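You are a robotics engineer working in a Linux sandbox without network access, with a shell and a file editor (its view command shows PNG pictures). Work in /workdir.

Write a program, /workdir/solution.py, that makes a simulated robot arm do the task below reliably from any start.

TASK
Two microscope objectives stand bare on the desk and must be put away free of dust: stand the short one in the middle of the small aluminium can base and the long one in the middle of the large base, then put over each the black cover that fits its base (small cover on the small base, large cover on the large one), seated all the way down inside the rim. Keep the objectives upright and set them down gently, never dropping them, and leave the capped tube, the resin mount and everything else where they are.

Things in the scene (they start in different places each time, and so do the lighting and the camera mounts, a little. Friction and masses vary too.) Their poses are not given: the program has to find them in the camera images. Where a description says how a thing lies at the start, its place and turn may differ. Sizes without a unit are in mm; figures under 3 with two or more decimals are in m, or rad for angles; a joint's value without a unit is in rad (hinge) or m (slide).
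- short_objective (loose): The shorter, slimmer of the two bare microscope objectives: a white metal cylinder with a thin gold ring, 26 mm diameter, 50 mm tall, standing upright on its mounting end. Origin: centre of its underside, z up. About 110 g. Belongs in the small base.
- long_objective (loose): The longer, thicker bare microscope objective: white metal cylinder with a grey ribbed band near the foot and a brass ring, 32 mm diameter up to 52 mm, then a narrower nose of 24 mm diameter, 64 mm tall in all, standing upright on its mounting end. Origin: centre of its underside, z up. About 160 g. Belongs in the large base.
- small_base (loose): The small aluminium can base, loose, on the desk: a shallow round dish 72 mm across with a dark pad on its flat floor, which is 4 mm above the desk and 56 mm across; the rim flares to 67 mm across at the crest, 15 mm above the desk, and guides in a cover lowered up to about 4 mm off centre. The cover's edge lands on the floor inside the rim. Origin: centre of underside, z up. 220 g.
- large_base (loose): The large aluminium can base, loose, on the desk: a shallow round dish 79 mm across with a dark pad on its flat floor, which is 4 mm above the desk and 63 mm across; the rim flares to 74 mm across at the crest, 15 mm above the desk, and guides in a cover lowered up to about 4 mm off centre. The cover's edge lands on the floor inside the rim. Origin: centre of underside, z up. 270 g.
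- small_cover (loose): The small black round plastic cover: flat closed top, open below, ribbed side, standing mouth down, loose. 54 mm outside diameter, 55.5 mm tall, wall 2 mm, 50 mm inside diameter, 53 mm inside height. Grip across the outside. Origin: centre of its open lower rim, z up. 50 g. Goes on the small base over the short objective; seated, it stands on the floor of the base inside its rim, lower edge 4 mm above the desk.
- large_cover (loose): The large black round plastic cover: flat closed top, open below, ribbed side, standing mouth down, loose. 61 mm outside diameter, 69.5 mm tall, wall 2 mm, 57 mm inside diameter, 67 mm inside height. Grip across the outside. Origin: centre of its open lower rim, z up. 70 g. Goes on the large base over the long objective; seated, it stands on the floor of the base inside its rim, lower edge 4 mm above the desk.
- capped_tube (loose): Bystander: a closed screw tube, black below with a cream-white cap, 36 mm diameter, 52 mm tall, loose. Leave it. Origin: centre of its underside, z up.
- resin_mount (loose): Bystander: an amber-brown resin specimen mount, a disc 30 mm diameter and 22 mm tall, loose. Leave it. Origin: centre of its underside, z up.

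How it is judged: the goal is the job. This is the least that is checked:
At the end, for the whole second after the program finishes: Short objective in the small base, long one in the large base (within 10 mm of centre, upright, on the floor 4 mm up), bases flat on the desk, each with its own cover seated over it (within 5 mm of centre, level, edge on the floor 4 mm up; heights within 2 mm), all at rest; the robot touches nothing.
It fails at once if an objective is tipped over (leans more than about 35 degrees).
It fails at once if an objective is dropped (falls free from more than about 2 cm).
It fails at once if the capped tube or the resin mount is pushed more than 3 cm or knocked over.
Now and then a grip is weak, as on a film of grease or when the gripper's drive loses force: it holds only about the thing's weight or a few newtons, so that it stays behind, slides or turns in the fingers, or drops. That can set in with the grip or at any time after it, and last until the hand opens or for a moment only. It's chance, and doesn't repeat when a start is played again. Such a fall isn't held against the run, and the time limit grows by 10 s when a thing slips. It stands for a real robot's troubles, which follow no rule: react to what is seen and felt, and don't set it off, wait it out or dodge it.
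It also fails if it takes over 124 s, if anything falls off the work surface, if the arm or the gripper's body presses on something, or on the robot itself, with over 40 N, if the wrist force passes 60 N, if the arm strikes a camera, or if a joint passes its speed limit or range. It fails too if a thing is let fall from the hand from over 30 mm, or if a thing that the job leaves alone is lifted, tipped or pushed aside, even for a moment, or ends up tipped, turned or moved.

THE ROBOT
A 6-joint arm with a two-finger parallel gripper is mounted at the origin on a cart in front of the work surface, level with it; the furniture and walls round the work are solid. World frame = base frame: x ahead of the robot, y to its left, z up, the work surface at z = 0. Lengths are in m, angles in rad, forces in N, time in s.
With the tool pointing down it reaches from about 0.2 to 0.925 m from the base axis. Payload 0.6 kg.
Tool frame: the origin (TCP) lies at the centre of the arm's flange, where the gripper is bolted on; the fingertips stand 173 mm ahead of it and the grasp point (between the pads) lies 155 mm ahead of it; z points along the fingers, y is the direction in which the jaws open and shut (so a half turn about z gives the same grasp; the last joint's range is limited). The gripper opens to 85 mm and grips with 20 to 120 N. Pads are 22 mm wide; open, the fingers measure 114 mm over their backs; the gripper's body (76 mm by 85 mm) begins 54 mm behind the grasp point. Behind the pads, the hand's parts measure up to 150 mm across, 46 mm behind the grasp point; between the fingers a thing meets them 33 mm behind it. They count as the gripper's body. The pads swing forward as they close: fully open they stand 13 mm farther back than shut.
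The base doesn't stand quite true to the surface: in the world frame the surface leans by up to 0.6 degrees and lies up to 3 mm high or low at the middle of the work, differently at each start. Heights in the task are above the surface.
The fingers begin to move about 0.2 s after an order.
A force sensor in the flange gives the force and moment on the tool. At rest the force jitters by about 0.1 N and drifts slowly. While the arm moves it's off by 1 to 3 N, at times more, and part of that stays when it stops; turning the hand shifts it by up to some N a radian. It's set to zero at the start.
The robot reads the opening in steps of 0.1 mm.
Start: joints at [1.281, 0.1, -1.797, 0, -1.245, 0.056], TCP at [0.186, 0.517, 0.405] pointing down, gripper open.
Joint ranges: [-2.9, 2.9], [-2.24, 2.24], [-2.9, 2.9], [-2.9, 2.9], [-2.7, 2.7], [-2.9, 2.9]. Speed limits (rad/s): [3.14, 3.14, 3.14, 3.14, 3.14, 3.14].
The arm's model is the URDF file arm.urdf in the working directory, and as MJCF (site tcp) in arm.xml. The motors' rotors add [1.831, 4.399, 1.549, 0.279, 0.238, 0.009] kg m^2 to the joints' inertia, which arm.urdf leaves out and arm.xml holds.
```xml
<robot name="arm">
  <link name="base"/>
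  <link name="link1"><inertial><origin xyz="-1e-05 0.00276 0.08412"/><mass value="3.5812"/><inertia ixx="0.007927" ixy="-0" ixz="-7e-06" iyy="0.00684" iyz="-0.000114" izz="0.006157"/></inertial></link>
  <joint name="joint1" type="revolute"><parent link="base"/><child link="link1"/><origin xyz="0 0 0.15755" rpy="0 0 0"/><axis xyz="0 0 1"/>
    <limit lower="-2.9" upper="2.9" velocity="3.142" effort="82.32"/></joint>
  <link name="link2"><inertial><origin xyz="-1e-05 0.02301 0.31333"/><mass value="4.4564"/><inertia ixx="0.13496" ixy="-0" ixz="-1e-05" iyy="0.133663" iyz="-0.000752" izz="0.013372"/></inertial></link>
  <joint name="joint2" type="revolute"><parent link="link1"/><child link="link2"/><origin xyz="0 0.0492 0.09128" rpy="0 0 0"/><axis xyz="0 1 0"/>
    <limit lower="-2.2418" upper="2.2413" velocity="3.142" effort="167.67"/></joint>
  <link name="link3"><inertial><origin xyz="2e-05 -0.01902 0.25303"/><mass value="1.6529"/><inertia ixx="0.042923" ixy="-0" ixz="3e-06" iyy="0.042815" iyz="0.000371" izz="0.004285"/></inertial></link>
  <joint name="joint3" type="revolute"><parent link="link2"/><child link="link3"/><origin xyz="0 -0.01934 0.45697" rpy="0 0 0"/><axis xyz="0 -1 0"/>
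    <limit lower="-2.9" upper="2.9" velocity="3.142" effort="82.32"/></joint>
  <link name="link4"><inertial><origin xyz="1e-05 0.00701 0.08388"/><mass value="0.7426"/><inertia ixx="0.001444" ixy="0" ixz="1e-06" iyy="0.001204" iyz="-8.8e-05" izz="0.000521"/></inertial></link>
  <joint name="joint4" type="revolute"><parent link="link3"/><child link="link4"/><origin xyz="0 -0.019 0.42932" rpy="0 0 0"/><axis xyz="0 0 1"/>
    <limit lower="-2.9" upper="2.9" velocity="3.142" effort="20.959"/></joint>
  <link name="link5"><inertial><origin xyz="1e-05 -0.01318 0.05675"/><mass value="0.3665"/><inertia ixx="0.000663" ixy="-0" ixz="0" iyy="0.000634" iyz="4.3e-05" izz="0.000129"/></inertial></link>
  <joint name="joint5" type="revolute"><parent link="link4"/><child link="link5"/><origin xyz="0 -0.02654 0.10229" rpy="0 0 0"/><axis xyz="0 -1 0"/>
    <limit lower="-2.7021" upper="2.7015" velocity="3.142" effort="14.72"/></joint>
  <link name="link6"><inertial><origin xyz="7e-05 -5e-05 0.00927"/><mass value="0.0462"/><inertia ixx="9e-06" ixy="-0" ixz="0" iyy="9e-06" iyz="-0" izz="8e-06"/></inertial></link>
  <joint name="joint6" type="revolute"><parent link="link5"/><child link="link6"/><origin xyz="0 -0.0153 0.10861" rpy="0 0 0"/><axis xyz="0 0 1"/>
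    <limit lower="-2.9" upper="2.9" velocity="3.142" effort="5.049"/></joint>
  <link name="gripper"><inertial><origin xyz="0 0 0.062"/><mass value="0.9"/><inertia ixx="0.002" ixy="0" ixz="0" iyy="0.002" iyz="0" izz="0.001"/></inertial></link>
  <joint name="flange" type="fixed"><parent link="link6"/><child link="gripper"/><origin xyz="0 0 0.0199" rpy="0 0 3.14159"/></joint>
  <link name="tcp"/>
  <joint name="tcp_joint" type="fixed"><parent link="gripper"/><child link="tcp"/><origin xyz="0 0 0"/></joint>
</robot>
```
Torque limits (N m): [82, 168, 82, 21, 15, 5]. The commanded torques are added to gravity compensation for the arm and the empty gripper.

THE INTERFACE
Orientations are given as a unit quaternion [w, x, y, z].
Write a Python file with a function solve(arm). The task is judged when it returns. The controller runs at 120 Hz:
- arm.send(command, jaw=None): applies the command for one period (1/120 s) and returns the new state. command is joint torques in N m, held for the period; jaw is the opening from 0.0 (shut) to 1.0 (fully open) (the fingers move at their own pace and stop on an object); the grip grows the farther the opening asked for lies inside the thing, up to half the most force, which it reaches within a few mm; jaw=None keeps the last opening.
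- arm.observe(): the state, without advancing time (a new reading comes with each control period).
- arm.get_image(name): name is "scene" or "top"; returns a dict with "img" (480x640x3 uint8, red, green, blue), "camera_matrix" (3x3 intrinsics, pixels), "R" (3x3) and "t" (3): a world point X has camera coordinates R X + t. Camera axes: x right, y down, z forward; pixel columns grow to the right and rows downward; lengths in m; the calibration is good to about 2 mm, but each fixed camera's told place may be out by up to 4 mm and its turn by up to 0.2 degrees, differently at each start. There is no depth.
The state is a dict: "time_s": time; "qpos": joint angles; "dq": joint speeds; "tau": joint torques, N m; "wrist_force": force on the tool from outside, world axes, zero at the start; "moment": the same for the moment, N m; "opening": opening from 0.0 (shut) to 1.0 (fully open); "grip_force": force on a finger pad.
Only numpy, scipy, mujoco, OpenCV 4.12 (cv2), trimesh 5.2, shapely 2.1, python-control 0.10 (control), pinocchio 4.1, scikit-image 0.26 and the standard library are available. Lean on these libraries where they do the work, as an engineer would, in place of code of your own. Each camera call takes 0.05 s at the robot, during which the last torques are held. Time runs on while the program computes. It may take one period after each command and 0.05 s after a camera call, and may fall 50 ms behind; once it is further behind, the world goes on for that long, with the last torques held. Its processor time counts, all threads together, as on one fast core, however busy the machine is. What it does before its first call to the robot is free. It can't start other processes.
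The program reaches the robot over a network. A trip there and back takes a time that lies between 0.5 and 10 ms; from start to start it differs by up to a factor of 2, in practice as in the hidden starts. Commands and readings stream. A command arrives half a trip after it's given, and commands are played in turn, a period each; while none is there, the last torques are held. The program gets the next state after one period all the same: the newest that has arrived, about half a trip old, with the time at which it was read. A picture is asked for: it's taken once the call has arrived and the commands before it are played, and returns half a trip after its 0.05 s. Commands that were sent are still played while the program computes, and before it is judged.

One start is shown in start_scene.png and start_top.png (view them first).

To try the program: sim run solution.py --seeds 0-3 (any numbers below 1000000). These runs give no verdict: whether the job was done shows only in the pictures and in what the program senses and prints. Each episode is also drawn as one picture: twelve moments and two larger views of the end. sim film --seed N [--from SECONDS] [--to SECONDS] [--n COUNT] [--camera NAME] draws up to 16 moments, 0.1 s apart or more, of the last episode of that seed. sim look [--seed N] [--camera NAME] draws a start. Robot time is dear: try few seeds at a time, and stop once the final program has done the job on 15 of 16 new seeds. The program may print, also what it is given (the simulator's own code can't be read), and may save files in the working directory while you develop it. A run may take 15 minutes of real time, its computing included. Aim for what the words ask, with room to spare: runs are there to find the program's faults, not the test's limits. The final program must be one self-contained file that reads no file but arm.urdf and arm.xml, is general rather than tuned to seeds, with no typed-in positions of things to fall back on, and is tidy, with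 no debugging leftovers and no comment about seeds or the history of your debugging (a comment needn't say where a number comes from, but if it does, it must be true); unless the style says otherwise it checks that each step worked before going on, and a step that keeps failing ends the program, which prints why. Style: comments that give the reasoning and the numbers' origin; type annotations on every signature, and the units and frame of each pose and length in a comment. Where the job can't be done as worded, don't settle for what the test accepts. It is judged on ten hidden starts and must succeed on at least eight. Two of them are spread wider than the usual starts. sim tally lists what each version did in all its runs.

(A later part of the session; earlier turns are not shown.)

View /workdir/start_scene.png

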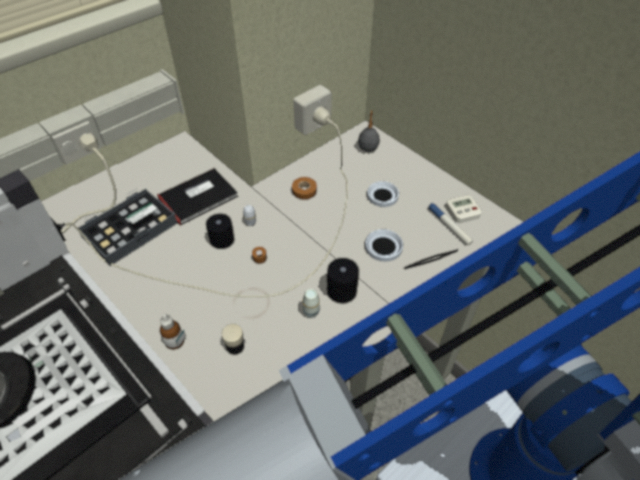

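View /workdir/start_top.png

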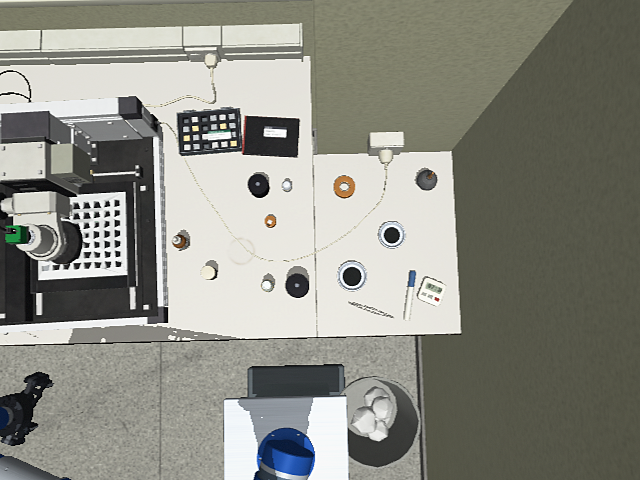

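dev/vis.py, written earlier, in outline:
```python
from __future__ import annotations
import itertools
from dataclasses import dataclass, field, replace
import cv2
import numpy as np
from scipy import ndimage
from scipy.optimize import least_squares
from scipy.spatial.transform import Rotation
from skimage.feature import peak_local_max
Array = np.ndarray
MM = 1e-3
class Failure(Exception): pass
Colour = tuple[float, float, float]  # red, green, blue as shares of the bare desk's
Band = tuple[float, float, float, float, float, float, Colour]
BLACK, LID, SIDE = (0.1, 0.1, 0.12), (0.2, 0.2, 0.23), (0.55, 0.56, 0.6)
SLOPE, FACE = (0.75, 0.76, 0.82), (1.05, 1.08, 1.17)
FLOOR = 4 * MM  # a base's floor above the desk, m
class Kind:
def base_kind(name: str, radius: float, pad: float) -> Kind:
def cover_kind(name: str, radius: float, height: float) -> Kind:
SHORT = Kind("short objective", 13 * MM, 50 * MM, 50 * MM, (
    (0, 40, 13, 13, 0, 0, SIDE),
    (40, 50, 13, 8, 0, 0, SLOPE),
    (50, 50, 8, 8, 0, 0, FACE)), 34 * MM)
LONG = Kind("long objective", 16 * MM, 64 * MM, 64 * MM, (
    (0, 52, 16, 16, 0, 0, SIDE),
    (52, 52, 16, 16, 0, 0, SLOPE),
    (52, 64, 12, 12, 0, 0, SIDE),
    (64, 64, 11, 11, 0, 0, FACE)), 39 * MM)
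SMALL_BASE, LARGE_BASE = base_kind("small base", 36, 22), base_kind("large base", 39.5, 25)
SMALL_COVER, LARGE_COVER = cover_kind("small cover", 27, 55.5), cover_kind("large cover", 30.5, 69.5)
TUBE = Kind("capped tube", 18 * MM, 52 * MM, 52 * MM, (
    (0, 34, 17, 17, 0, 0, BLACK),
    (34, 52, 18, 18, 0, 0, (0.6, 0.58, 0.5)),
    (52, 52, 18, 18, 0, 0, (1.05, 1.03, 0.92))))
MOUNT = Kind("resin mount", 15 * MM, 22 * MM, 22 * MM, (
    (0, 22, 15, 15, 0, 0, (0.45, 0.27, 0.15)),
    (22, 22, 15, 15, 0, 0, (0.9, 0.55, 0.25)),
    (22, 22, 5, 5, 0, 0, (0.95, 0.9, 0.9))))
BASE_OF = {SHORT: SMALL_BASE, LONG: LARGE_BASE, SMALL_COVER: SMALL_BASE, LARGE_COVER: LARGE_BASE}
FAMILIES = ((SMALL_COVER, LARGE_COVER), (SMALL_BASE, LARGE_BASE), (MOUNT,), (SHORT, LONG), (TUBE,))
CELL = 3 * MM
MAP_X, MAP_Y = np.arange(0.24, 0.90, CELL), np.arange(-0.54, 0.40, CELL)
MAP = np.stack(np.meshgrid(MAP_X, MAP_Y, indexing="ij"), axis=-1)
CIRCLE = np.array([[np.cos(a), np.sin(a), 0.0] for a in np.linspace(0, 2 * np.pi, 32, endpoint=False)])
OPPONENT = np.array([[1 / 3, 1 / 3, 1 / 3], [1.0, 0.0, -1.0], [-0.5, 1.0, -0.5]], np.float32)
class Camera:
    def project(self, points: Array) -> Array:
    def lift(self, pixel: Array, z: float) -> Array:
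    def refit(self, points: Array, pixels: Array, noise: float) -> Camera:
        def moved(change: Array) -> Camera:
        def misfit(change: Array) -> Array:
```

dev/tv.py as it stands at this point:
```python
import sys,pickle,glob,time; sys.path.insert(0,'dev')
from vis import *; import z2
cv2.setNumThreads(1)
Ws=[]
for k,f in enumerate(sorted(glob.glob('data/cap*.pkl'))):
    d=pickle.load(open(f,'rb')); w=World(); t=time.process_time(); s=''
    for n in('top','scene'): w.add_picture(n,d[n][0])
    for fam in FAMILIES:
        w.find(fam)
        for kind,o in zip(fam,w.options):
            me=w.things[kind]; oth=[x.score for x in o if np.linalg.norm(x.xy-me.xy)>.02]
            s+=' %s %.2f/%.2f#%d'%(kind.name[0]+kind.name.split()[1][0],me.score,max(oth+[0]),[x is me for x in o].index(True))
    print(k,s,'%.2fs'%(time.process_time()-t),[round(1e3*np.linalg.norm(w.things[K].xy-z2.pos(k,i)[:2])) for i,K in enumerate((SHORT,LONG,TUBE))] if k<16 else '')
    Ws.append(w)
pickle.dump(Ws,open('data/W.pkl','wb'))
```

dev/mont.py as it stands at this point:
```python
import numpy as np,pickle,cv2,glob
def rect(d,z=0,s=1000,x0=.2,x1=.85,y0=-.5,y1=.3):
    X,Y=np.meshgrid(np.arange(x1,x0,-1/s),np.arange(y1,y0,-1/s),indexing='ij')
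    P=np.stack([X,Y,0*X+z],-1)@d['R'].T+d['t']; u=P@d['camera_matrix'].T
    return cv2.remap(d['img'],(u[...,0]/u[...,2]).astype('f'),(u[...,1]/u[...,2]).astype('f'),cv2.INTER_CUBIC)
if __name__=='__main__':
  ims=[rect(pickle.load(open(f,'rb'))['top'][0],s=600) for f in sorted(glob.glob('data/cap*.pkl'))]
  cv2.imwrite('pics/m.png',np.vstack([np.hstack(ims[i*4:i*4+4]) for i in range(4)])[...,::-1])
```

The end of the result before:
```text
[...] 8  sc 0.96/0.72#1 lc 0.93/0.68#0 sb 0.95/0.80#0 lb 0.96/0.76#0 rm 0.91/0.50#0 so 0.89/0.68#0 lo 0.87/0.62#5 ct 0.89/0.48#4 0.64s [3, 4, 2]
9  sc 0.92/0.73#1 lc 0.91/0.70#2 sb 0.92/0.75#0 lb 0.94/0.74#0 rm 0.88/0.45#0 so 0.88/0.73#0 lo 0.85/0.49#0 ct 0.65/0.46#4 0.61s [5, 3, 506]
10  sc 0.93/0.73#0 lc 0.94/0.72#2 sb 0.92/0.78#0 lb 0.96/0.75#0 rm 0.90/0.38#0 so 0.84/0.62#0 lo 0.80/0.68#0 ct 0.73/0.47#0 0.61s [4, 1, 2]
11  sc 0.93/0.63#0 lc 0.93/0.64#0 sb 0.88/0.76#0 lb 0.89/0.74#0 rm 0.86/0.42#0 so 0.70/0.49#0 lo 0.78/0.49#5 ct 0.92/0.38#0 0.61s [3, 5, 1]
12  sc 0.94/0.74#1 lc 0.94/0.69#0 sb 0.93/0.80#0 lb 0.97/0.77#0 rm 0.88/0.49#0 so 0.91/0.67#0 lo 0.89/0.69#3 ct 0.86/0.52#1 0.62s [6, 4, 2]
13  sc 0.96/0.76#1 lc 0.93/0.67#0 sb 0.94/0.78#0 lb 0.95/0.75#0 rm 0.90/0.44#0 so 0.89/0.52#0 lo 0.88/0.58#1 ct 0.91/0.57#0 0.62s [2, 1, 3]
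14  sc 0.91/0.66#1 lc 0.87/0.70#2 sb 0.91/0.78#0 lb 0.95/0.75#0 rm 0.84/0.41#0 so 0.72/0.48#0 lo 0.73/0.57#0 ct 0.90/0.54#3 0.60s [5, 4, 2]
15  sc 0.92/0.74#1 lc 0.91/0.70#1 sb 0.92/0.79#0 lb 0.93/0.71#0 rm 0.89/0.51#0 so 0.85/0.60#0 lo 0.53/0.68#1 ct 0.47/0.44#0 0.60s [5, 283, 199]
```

```bash
cd /workdir; cat > dev/cmp.py <<'E'
import sys,pickle; sys.path.insert(0,'dev')
from vis import *
Ws=pickle.load(open('data/W.pkl','rb')); inv=np.linalg.inv(OPPONENT)
rows=[]
for K in (SHORT,LONG,TUBE,MOUNT,SMALL_BASE,LARGE_BASE,SMALL_COVER,LARGE_COVER):
    r=[]; acc=[]; accd=[]; sa=[];sd=[]
    for k,w in enumerate(Ws):
        s=[v for kk,v in w.things.items() if kk.name==K.name][0]
        if s.score<.7: continue
        for n,A,D in(('top',acc,accd),('scene',sa,sd)):
            cam=w.cameras[n]; eye=-cam.R.T@cam.t; mk=w.mark(K,s); dirn=(mk-eye); dirn[2]=0; dirn/=np.linalg.norm(dirn); side=np.array([dirn[1],-dirn[0],0])
            g=np.linspace(-.045,.045,240); U,V=np.meshgrid(g,-g)
            P=mk+U[...,None]*side+V[...,None]*dirn if n=='top' else w.point(s.xy,K.height/2)+U[...,None]*side+1.3*V[...,None]*np.array([0,0,1.])
            px=cam.project(P); off=s.scene_pixel-cam.project(mk) if n=='scene' else 0
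            A.append(cv2.remap(w.pictures[n],(px+off).astype('f'),None,cv2.INTER_CUBIC))
            c=np.rint(cam.project(mk))-50; dr,_=w.draw(n,{K:s},c,101)
            if n=='scene': dr=cv2.GaussianBlur(dr,(0,0),1.)
            D.append(cv2.remap(dr,(px-c).astype('f'),None,cv2.INTER_CUBIC))
    ims=[np.median(a,0)@inv.T for a in(acc,accd,sa,sd)]
    rows.append(np.hstack(ims))
    rr=np.hypot(U,V)*1e3
    print(K.name); print('  ',[(q,tuple(np.round(ims[0][(abs(rr-q)<.5)&(V>0)].mean(0),2).tolist())) for q in np.arange(0,K.radius*1e3+4,2.)])
    print('  ',[(round(K.height*500+1300*V[i,0]),tuple(np.round(ims[2][i,110:130].mean(0),2).tolist())) for i in range(10,240,12)]) if K.radius<.02 else 0
cv2.imwrite('pics/m.png',np.clip(np.hstack([np.vstack(rows[:4]),np.vstack(rows[4:])])*200,0,255).astype('u1')[...,::-1])
E
python dev/cmp.py | sed 's/np.float64//g'
```

View /workdir/pics/m.png

```text
short objective
   [((0.0), (1.0, 1.0199999809265137, 1.0800000429153442)), ((2.0), (1.0099999904632568, 1.0299999713897705, 1.090000033378601)), ((4.0), (1.0299999713897705, 1.0499999523162842, 1.1200000047683716)), ((6.0), (0.9900000095367432, 1.0099999904632568, 1.059999942779541)), ((8.0), (0.8100000023841858, 0.8199999928474426, 0.8600000143051147)), ((10.0), (0.7099999785423279, 0.7099999785423279, 0.7200000286102295)), ((12.0), (0.8799999952316284, 0.8799999952316284, 0.8700000047683716)), ((14.0), (1.0099999904632568, 1.0099999904632568, 1.0)), ((16.0), (1.0099999904632568, 1.0099999904632568, 1.0099999904632568))]
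   [(79, (1.0, 1.0, 1.0)), (73, (1.0, 1.0, 1.0)), (67, (1.0, 1.0, 1.0)), (61, (1.0, 1.0, 1.0199999809265137)), (55, (1.0099999904632568, 1.0399999618530273, 1.1100000143051147)), (49, (1.0299999713897705, 1.0700000524520874, 1.149999976158142)), (43, (1.0, 1.0299999713897705, 1.1200000047683716)), (37, (0.8799999952316284, 0.9100000262260437, 0.9700000286102295)), (32, (0.7400000095367432, 0.7699999809265137, 0.8199999928474426)), (26, (0.6700000166893005, 0.6899999976158142, 0.7400000095367432)), (20, (0.6000000238418579, 0.6100000143051147, 0.6499999761581421)), (14, (0.5600000023841858, 0.5600000023841858, 0.5600000023841858)), (8, (0.5099999904632568, 0.5099999904632568, 0.5299999713897705)), (2, (0.46000000834465027, 0.4699999988079071, 0.49000000953674316)), (-4, (0.46000000834465027, 0.4699999988079071, 0.49000000953674316)), (-10, (0.5099999904632568, 0.5099999904632568, 0.5299999713897705)), (-15, (0.6499999761581421, 0.6499999761581421, 0.6499999761581421)), (-21, (0.9100000262260437, 0.8999999761581421, 0.8999999761581421)), (-27, (0.9900000095367432, 0.9900000095367432, 0.9900000095367432)), (-33, (1.0, 1.0, 1.0))]
long objective
   [((0.0), (0.9700000286102295, 1.0099999904632568, 1.0700000524520874)), ((2.0), (0.9800000190734863, 1.0099999904632568, 1.0800000429153442)), ((4.0), (0.9900000095367432, 1.0199999809265137, 1.090000033378601)), ((6.0), (1.0, 1.0299999713897705, 1.090000033378601)), ((8.0), (0.9900000095367432, 1.0099999904632568, 1.059999942779541)), ((10.0), (0.8999999761581421, 0.9100000262260437, 0.9300000071525574)), ((12.0), (0.6899999976158142, 0.6700000166893005, 0.6399999856948853)), ((14.0), (0.8399999737739563, 0.8100000023841858, 0.7599999904632568)), ((16.0), (1.0, 0.9900000095367432, 0.9800000190734863)), ((18.0), (1.0099999904632568, 1.0099999904632568, 1.0099999904632568))]
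   [(86, (0.9900000095367432, 0.9900000095367432, 0.9900000095367432)), (80, (0.9900000095367432, 1.0, 1.0099999904632568)), (74, (0.9300000071525574, 0.9900000095367432, 1.0399999618530273)), (68, (0.9800000190734863, 1.0700000524520874, 1.1299999952316284)), (62, (1.0099999904632568, 1.090000033378601, 1.159999966621399)), (56, (0.9800000190734863, 1.0399999618530273, 1.100000023841858)), (50, (0.8500000238418579, 0.8700000047683716, 0.8999999761581421)), (44, (0.6700000166893005, 0.6800000071525574, 0.699999988079071)), (39, (0.6600000262260437, 0.6700000166893005, 0.6899999976158142)), (33, (0.6299999952316284, 0.6399999856948853, 0.6600000262260437)), (27, (0.5899999737739563, 0.5899999737739563, 0.5799999833106995)), (21, (0.5699999928474426, 0.550000011920929, 0.5199999809265137)), (15, (0.5400000214576721, 0.5299999713897705, 0.5299999713897705)), (9, (0.5199999809265137, 0.5299999713897705, 0.5400000214576721)), (3, (0.44999998807907104, 0.46000000834465027, 0.47999998927116394)), (-3, (0.4099999964237213, 0.41999998688697815, 0.4399999976158142)), (-8, (0.44999998807907104, 0.46000000834465027, 0.47999998927116394)), (-14, (0.550000011920929, 0.550000011920929, 0.5600000023841858)), (-20, (0.6600000262260437, 0.6600000262260437, 0.6600000262260437)), (-26, (0.8999999761581421, 0.8899999856948853, 0.8899999856948853))]
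capped tube
   [((0.0), (1.0199999809265137, 1.0099999904632568, 0.949999988079071)), ((2.0), (1.0199999809265137, 1.0099999904632568, 0.9399999976158142)), ((4.0), (1.0199999809265137, 1.0099999904632568, 0.9399999976158142)), ((6.0), (1.0199999809265137, 1.0099999904632568, 0.9399999976158142)), ((8.0), (1.0199999809265137, 1.0099999904632568, 0.9399999976158142)), ((10.0), (1.0199999809265137, 1.0099999904632568, 0.9399999976158142)), ((12.0), (1.0199999809265137, 1.0099999904632568, 0.9300000071525574)), ((14.0), (1.0199999809265137, 1.0199999809265137, 0.9399999976158142)), ((16.0), (0.9700000286102295, 0.9599999785423279, 0.8899999856948853)), ((18.0), (0.9399999976158142, 0.9300000071525574, 0.8999999761581421)), ((20.0), (0.9900000095367432, 0.9900000095367432, 0.9900000095367432)), ((22.0), (1.0, 1.0, 1.0099999904632568))]
   [(80, (1.0, 1.0, 0.9900000095367432)), (74, (1.0, 1.0, 0.9900000095367432)), (68, (1.0199999809265137, 1.0099999904632568, 0.949999988079071)), (62, (1.0399999618530273, 1.0199999809265137, 0.949999988079071)), (56, (1.0399999618530273, 1.0299999713897705, 0.949999988079071)), (50, (1.0399999618530273, 1.0299999713897705, 0.949999988079071)), (44, (1.0499999523162842, 1.0399999618530273, 0.9599999785423279)), (38, (1.0499999523162842, 1.0299999713897705, 0.949999988079071)), (33, (0.9599999785423279, 0.949999988079071, 0.8899999856948853)), (27, (0.7099999785423279, 0.699999988079071, 0.6600000262260437)), (21, (0.5799999833106995, 0.5699999928474426, 0.5299999713897705)), (15, (0.5, 0.49000000953674316, 0.46000000834465027)), (9, (0.38999998569488525, 0.3799999952316284, 0.3700000047683716)), (3, (0.3199999928474426, 0.33000001311302185, 0.3199999928474426)), (-3, (0.30000001192092896, 0.30000001192092896, 0.30000001192092896)), (-9, (0.27000001072883606, 0.27000001072883606, 0.2800000011920929)), (-14, (0.28999999165534973, 0.28999999165534973, 0.30000001192092896)), (-20, (0.5199999809265137, 0.5199999809265137, 0.5199999809265137)),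 (-26, (0.8299999833106995, 0.8299999833106995, 0.8299999833106995)), (-32, (0.9100000262260437, 0.9100000262260437, 0.9100000262260437))]
resin mount
   [((0.0), (1.0099999904632568, 1.0399999618530273, 1.090000033378601)), ((2.0), (1.0, 1.0399999618530273, 1.090000033378601)), ((4.0), (0.9599999785423279, 0.9200000166893005, 0.9200000166893005)), ((6.0), (0.8500000238418579, 0.6499999761581421, 0.47999998927116394)), ((8.0), (0.800000011920929, 0.5199999809265137, 0.27000001072883606)), ((10.0), (0.7799999713897705, 0.5, 0.25)), ((12.0), (0.7799999713897705, 0.49000000953674316, 0.23000000417232513)), ((14.0), (0.800000011920929, 0.5899999737739563, 0.4000000059604645)), ((16.0), (0.9100000262260437, 0.8700000047683716, 0.8299999833106995)), ((18.0), (1.0, 1.0199999809265137, 1.0399999618530273))]
   [(65, (1.0, 1.0, 1.0)), (59, (1.0, 1.0, 1.0)), (53, (1.0, 1.0, 1.0)), (47, (1.0, 1.0, 1.0)), (41, (0.9399999976158142, 0.9100000262260437, 0.8899999856948853)), (35, (0.800000011920929, 0.6399999856948853, 0.5299999713897705)), (29, (0.800000011920929, 0.6399999856948853, 0.5299999713897705)), (23, (0.9200000166893005, 0.8799999952316284, 0.8799999952316284)), (18, (0.9100000262260437, 0.8799999952316284, 0.8799999952316284)), (12, (0.7300000190734863, 0.6000000238418579, 0.5099999904632568)), (6, (0.6399999856948853, 0.46000000834465027, 0.3100000023841858)), (0, (0.4399999976158142, 0.3100000023841858, 0.20000000298023224)), (-6, (0.38999998569488525, 0.28999999165534973, 0.20999999344348907)), (-12, (0.47999998927116394, 0.4099999964237213, 0.36000001430511475)), (-18, (0.7300000190734863, 0.7099999785423279, 0.699999988079071)), (-24, (0.9700000286102295, 0.9700000286102295, 0.9700000286102295)), (-29, (1.0, 1.0, 1.0)), (-35, (1.0, 1.0, 1.0)), (-41, (1.0, 1.0, 1.0)), (-47, (1.0, 1.0, 1.0))]
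small base
   [((0.0), (0.17000000178813934, 0.17000000178813934, 0.17000000178813934)), ((2.0), (0.17000000178813934, 0.17000000178813934, 0.17000000178813934)), ((4.0), (0.17000000178813934, 0.17000000178813934, 0.17000000178813934)), ((6.0), (0.17000000178813934, 0.17000000178813934, 0.17000000178813934)), ((8.0), (0.17000000178813934, 0.17000000178813934, 0.18000000715255737)), ((10.0), (0.17000000178813934, 0.17000000178813934, 0.18000000715255737)), ((12.0), (0.17000000178813934, 0.17000000178813934, 0.17000000178813934)), ((14.0), (0.17000000178813934, 0.17000000178813934, 0.17000000178813934)), ((16.0), (0.1599999964237213, 0.1599999964237213, 0.1599999964237213)), ((18.0), (0.10000000149011612, 0.10000000149011612, 0.10000000149011612)), ((20.0), (0.17000000178813934, 0.17000000178813934, 0.18000000715255737)), ((22.0), (0.6499999761581421, 0.6600000262260437, 0.699999988079071)), ((24.0), (1.0499999523162842, 1.0700000524520874, 1.1299999952316284)), ((26.0), (1.0700000524520874, 1.090000033378601, 1.149999976158142)), ((28.0), (0.8600000143051147, 0.8799999952316284, 0.9200000166893005)), ((30.0), (0.6299999952316284, 0.6399999856948853, 0.6700000166893005)), ((32.0), (0.5899999737739563, 0.6000000238418579, 0.6299999952316284)), ((34.0), (0.7200000286102295, 0.7400000095367432, 0.7799999713897705)), ((36.0), (0.8399999737739563, 0.8500000238418579, 0.8799999952316284)), ((38.0), (0.9399999976158142, 0.9399999976158142, 0.9300000071525574)), ((40.0), (1.0099999904632568, 1.0, 1.0))]
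large base
   [((0.0), (0.18000000715255737, 0.18000000715255737, 0.18000000715255737)), ((2.0), (0.18000000715255737, 0.17000000178813934, 0.18000000715255737)), ((4.0), (0.17000000178813934, 0.17000000178813934, 0.17000000178813934)), ((6.0), (0.17000000178813934, 0.17000000178813934, 0.18000000715255737)), ((8.0), (0.17000000178813934, 0.17000000178813934, 0.17000000178813934)), ((10.0), (0.17000000178813934, 0.17000000178813934, 0.17000000178813934)), ((12.0), (0.17000000178813934, 0.17000000178813934, 0.18000000715255737)), ((14.0), (0.17000000178813934, 0.17000000178813934, 0.18000000715255737)), ((16.0), (0.17000000178813934, 0.17000000178813934, 0.18000000715255737)), ((18.0), (0.17000000178813934, 0.17000000178813934, 0.17000000178813934)), ((20.0), (0.15000000596046448, 0.15000000596046448, 0.15000000596046448)), ((22.0), (0.10000000149011612, 0.09000000357627869, 0.09000000357627869)), ((24.0), (0.25999999046325684, 0.27000001072883606, 0.27000001072883606)), ((26.0), (0.7799999713897705, 0.800000011920929, 0.8399999737739563)), ((28.0), (1.0800000429153442, 1.100000023841858, 1.159999966621399)), ((30.0), (1.0299999713897705, 1.0499999523162842, 1.1100000143051147)), ((32.0), (0.7900000214576721, 0.8100000023841858, 0.8500000238418579)), ((34.0), (0.5899999737739563, 0.6100000143051147, 0.6399999856948853)), ((36.0), (0.6200000047683716, 0.6299999952316284, 0.6700000166893005)), ((38.0), (0.7599999904632568, 0.7799999713897705, 0.8199999928474426)), ((40.0), (0.8700000047683716, 0.8799999952316284, 0.8899999856948853)), ((42.0), (0.9599999785423279, 0.9599999785423279, 0.949999988079071))]
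small cover
   [((0.0), (0.7599999904632568, 0.7799999713897705, 0.8299999833106995)), ((2.0), (0.7599999904632568, 0.7699999809265137, 0.8199999928474426)), ((4.0), (0.6399999856948853, 0.6499999761581421, 0.699999988079071)), ((6.0), (0.3799999952316284, 0.3799999952316284, 0.4099999964237213)), ((8.0), (0.2199999988079071, 0.2199999988079071, 0.23999999463558197)), ((10.0), (0.23000000417232513, 0.23000000417232513, 0.23999999463558197)), ((12.0), (0.23999999463558197, 0.23999999463558197, 0.25999999046325684)), ((14.0), (0.23999999463558197, 0.23999999463558197, 0.25999999046325684)), ((16.0), (0.23999999463558197, 0.23999999463558197, 0.25999999046325684)), ((18.0), (0.23999999463558197, 0.23999999463558197, 0.25999999046325684)), ((20.0), (0.23000000417232513, 0.2199999988079071, 0.23999999463558197)), ((22.0), (0.1899999976158142, 0.1899999976158142, 0.20999999344348907)), ((24.0), (0.20000000298023224, 0.20000000298023224, 0.2199999988079071)), ((26.0), (0.46000000834465027, 0.44999998807907104, 0.46000000834465027)), ((28.0), (0.9200000166893005, 0.9100000262260437, 0.8999999761581421)), ((30.0), (1.0499999523162842, 1.0499999523162842, 1.0499999523162842))]
large cover
   [((0.0), (0.7699999809265137, 0.7900000214576721, 0.8299999833106995)), ((2.0), (0.7799999713897705, 0.800000011920929, 0.8399999737739563)), ((4.0), (0.6800000071525574, 0.6899999976158142, 0.7300000190734863)), ((6.0), (0.41999998688697815, 0.41999998688697815, 0.4399999976158142)), ((8.0), (0.25, 0.25, 0.27000001072883606)), ((10.0), (0.25, 0.25, 0.27000001072883606)), ((12.0), (0.27000001072883606, 0.27000001072883606, 0.28999999165534973)), ((14.0), (0.27000001072883606, 0.27000001072883606, 0.28999999165534973)), ((16.0), (0.27000001072883606, 0.27000001072883606, 0.2800000011920929)), ((18.0), (0.27000001072883606, 0.25999999046325684, 0.2800000011920929)), ((20.0), (0.25999999046325684, 0.25999999046325684, 0.2800000011920929)), ((22.0), (0.25999999046325684, 0.25999999046325684, 0.2800000011920929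)), ((24.0), (0.23999999463558197, 0.23999999463558197, 0.25999999046325684)), ((26.0), (0.20999999344348907, 0.20999999344348907, 0.23000000417232513)), ((28.0), (0.23000000417232513, 0.23000000417232513, 0.25)), ((30.0), (0.550000011920929, 0.5400000214576721, 0.5400000214576721)), ((32.0), (0.9700000286102295, 0.9700000286102295, 0.9599999785423279)), ((34.0), (1.0399999618530273, 1.0399999618530273, 1.0399999618530273))]
```

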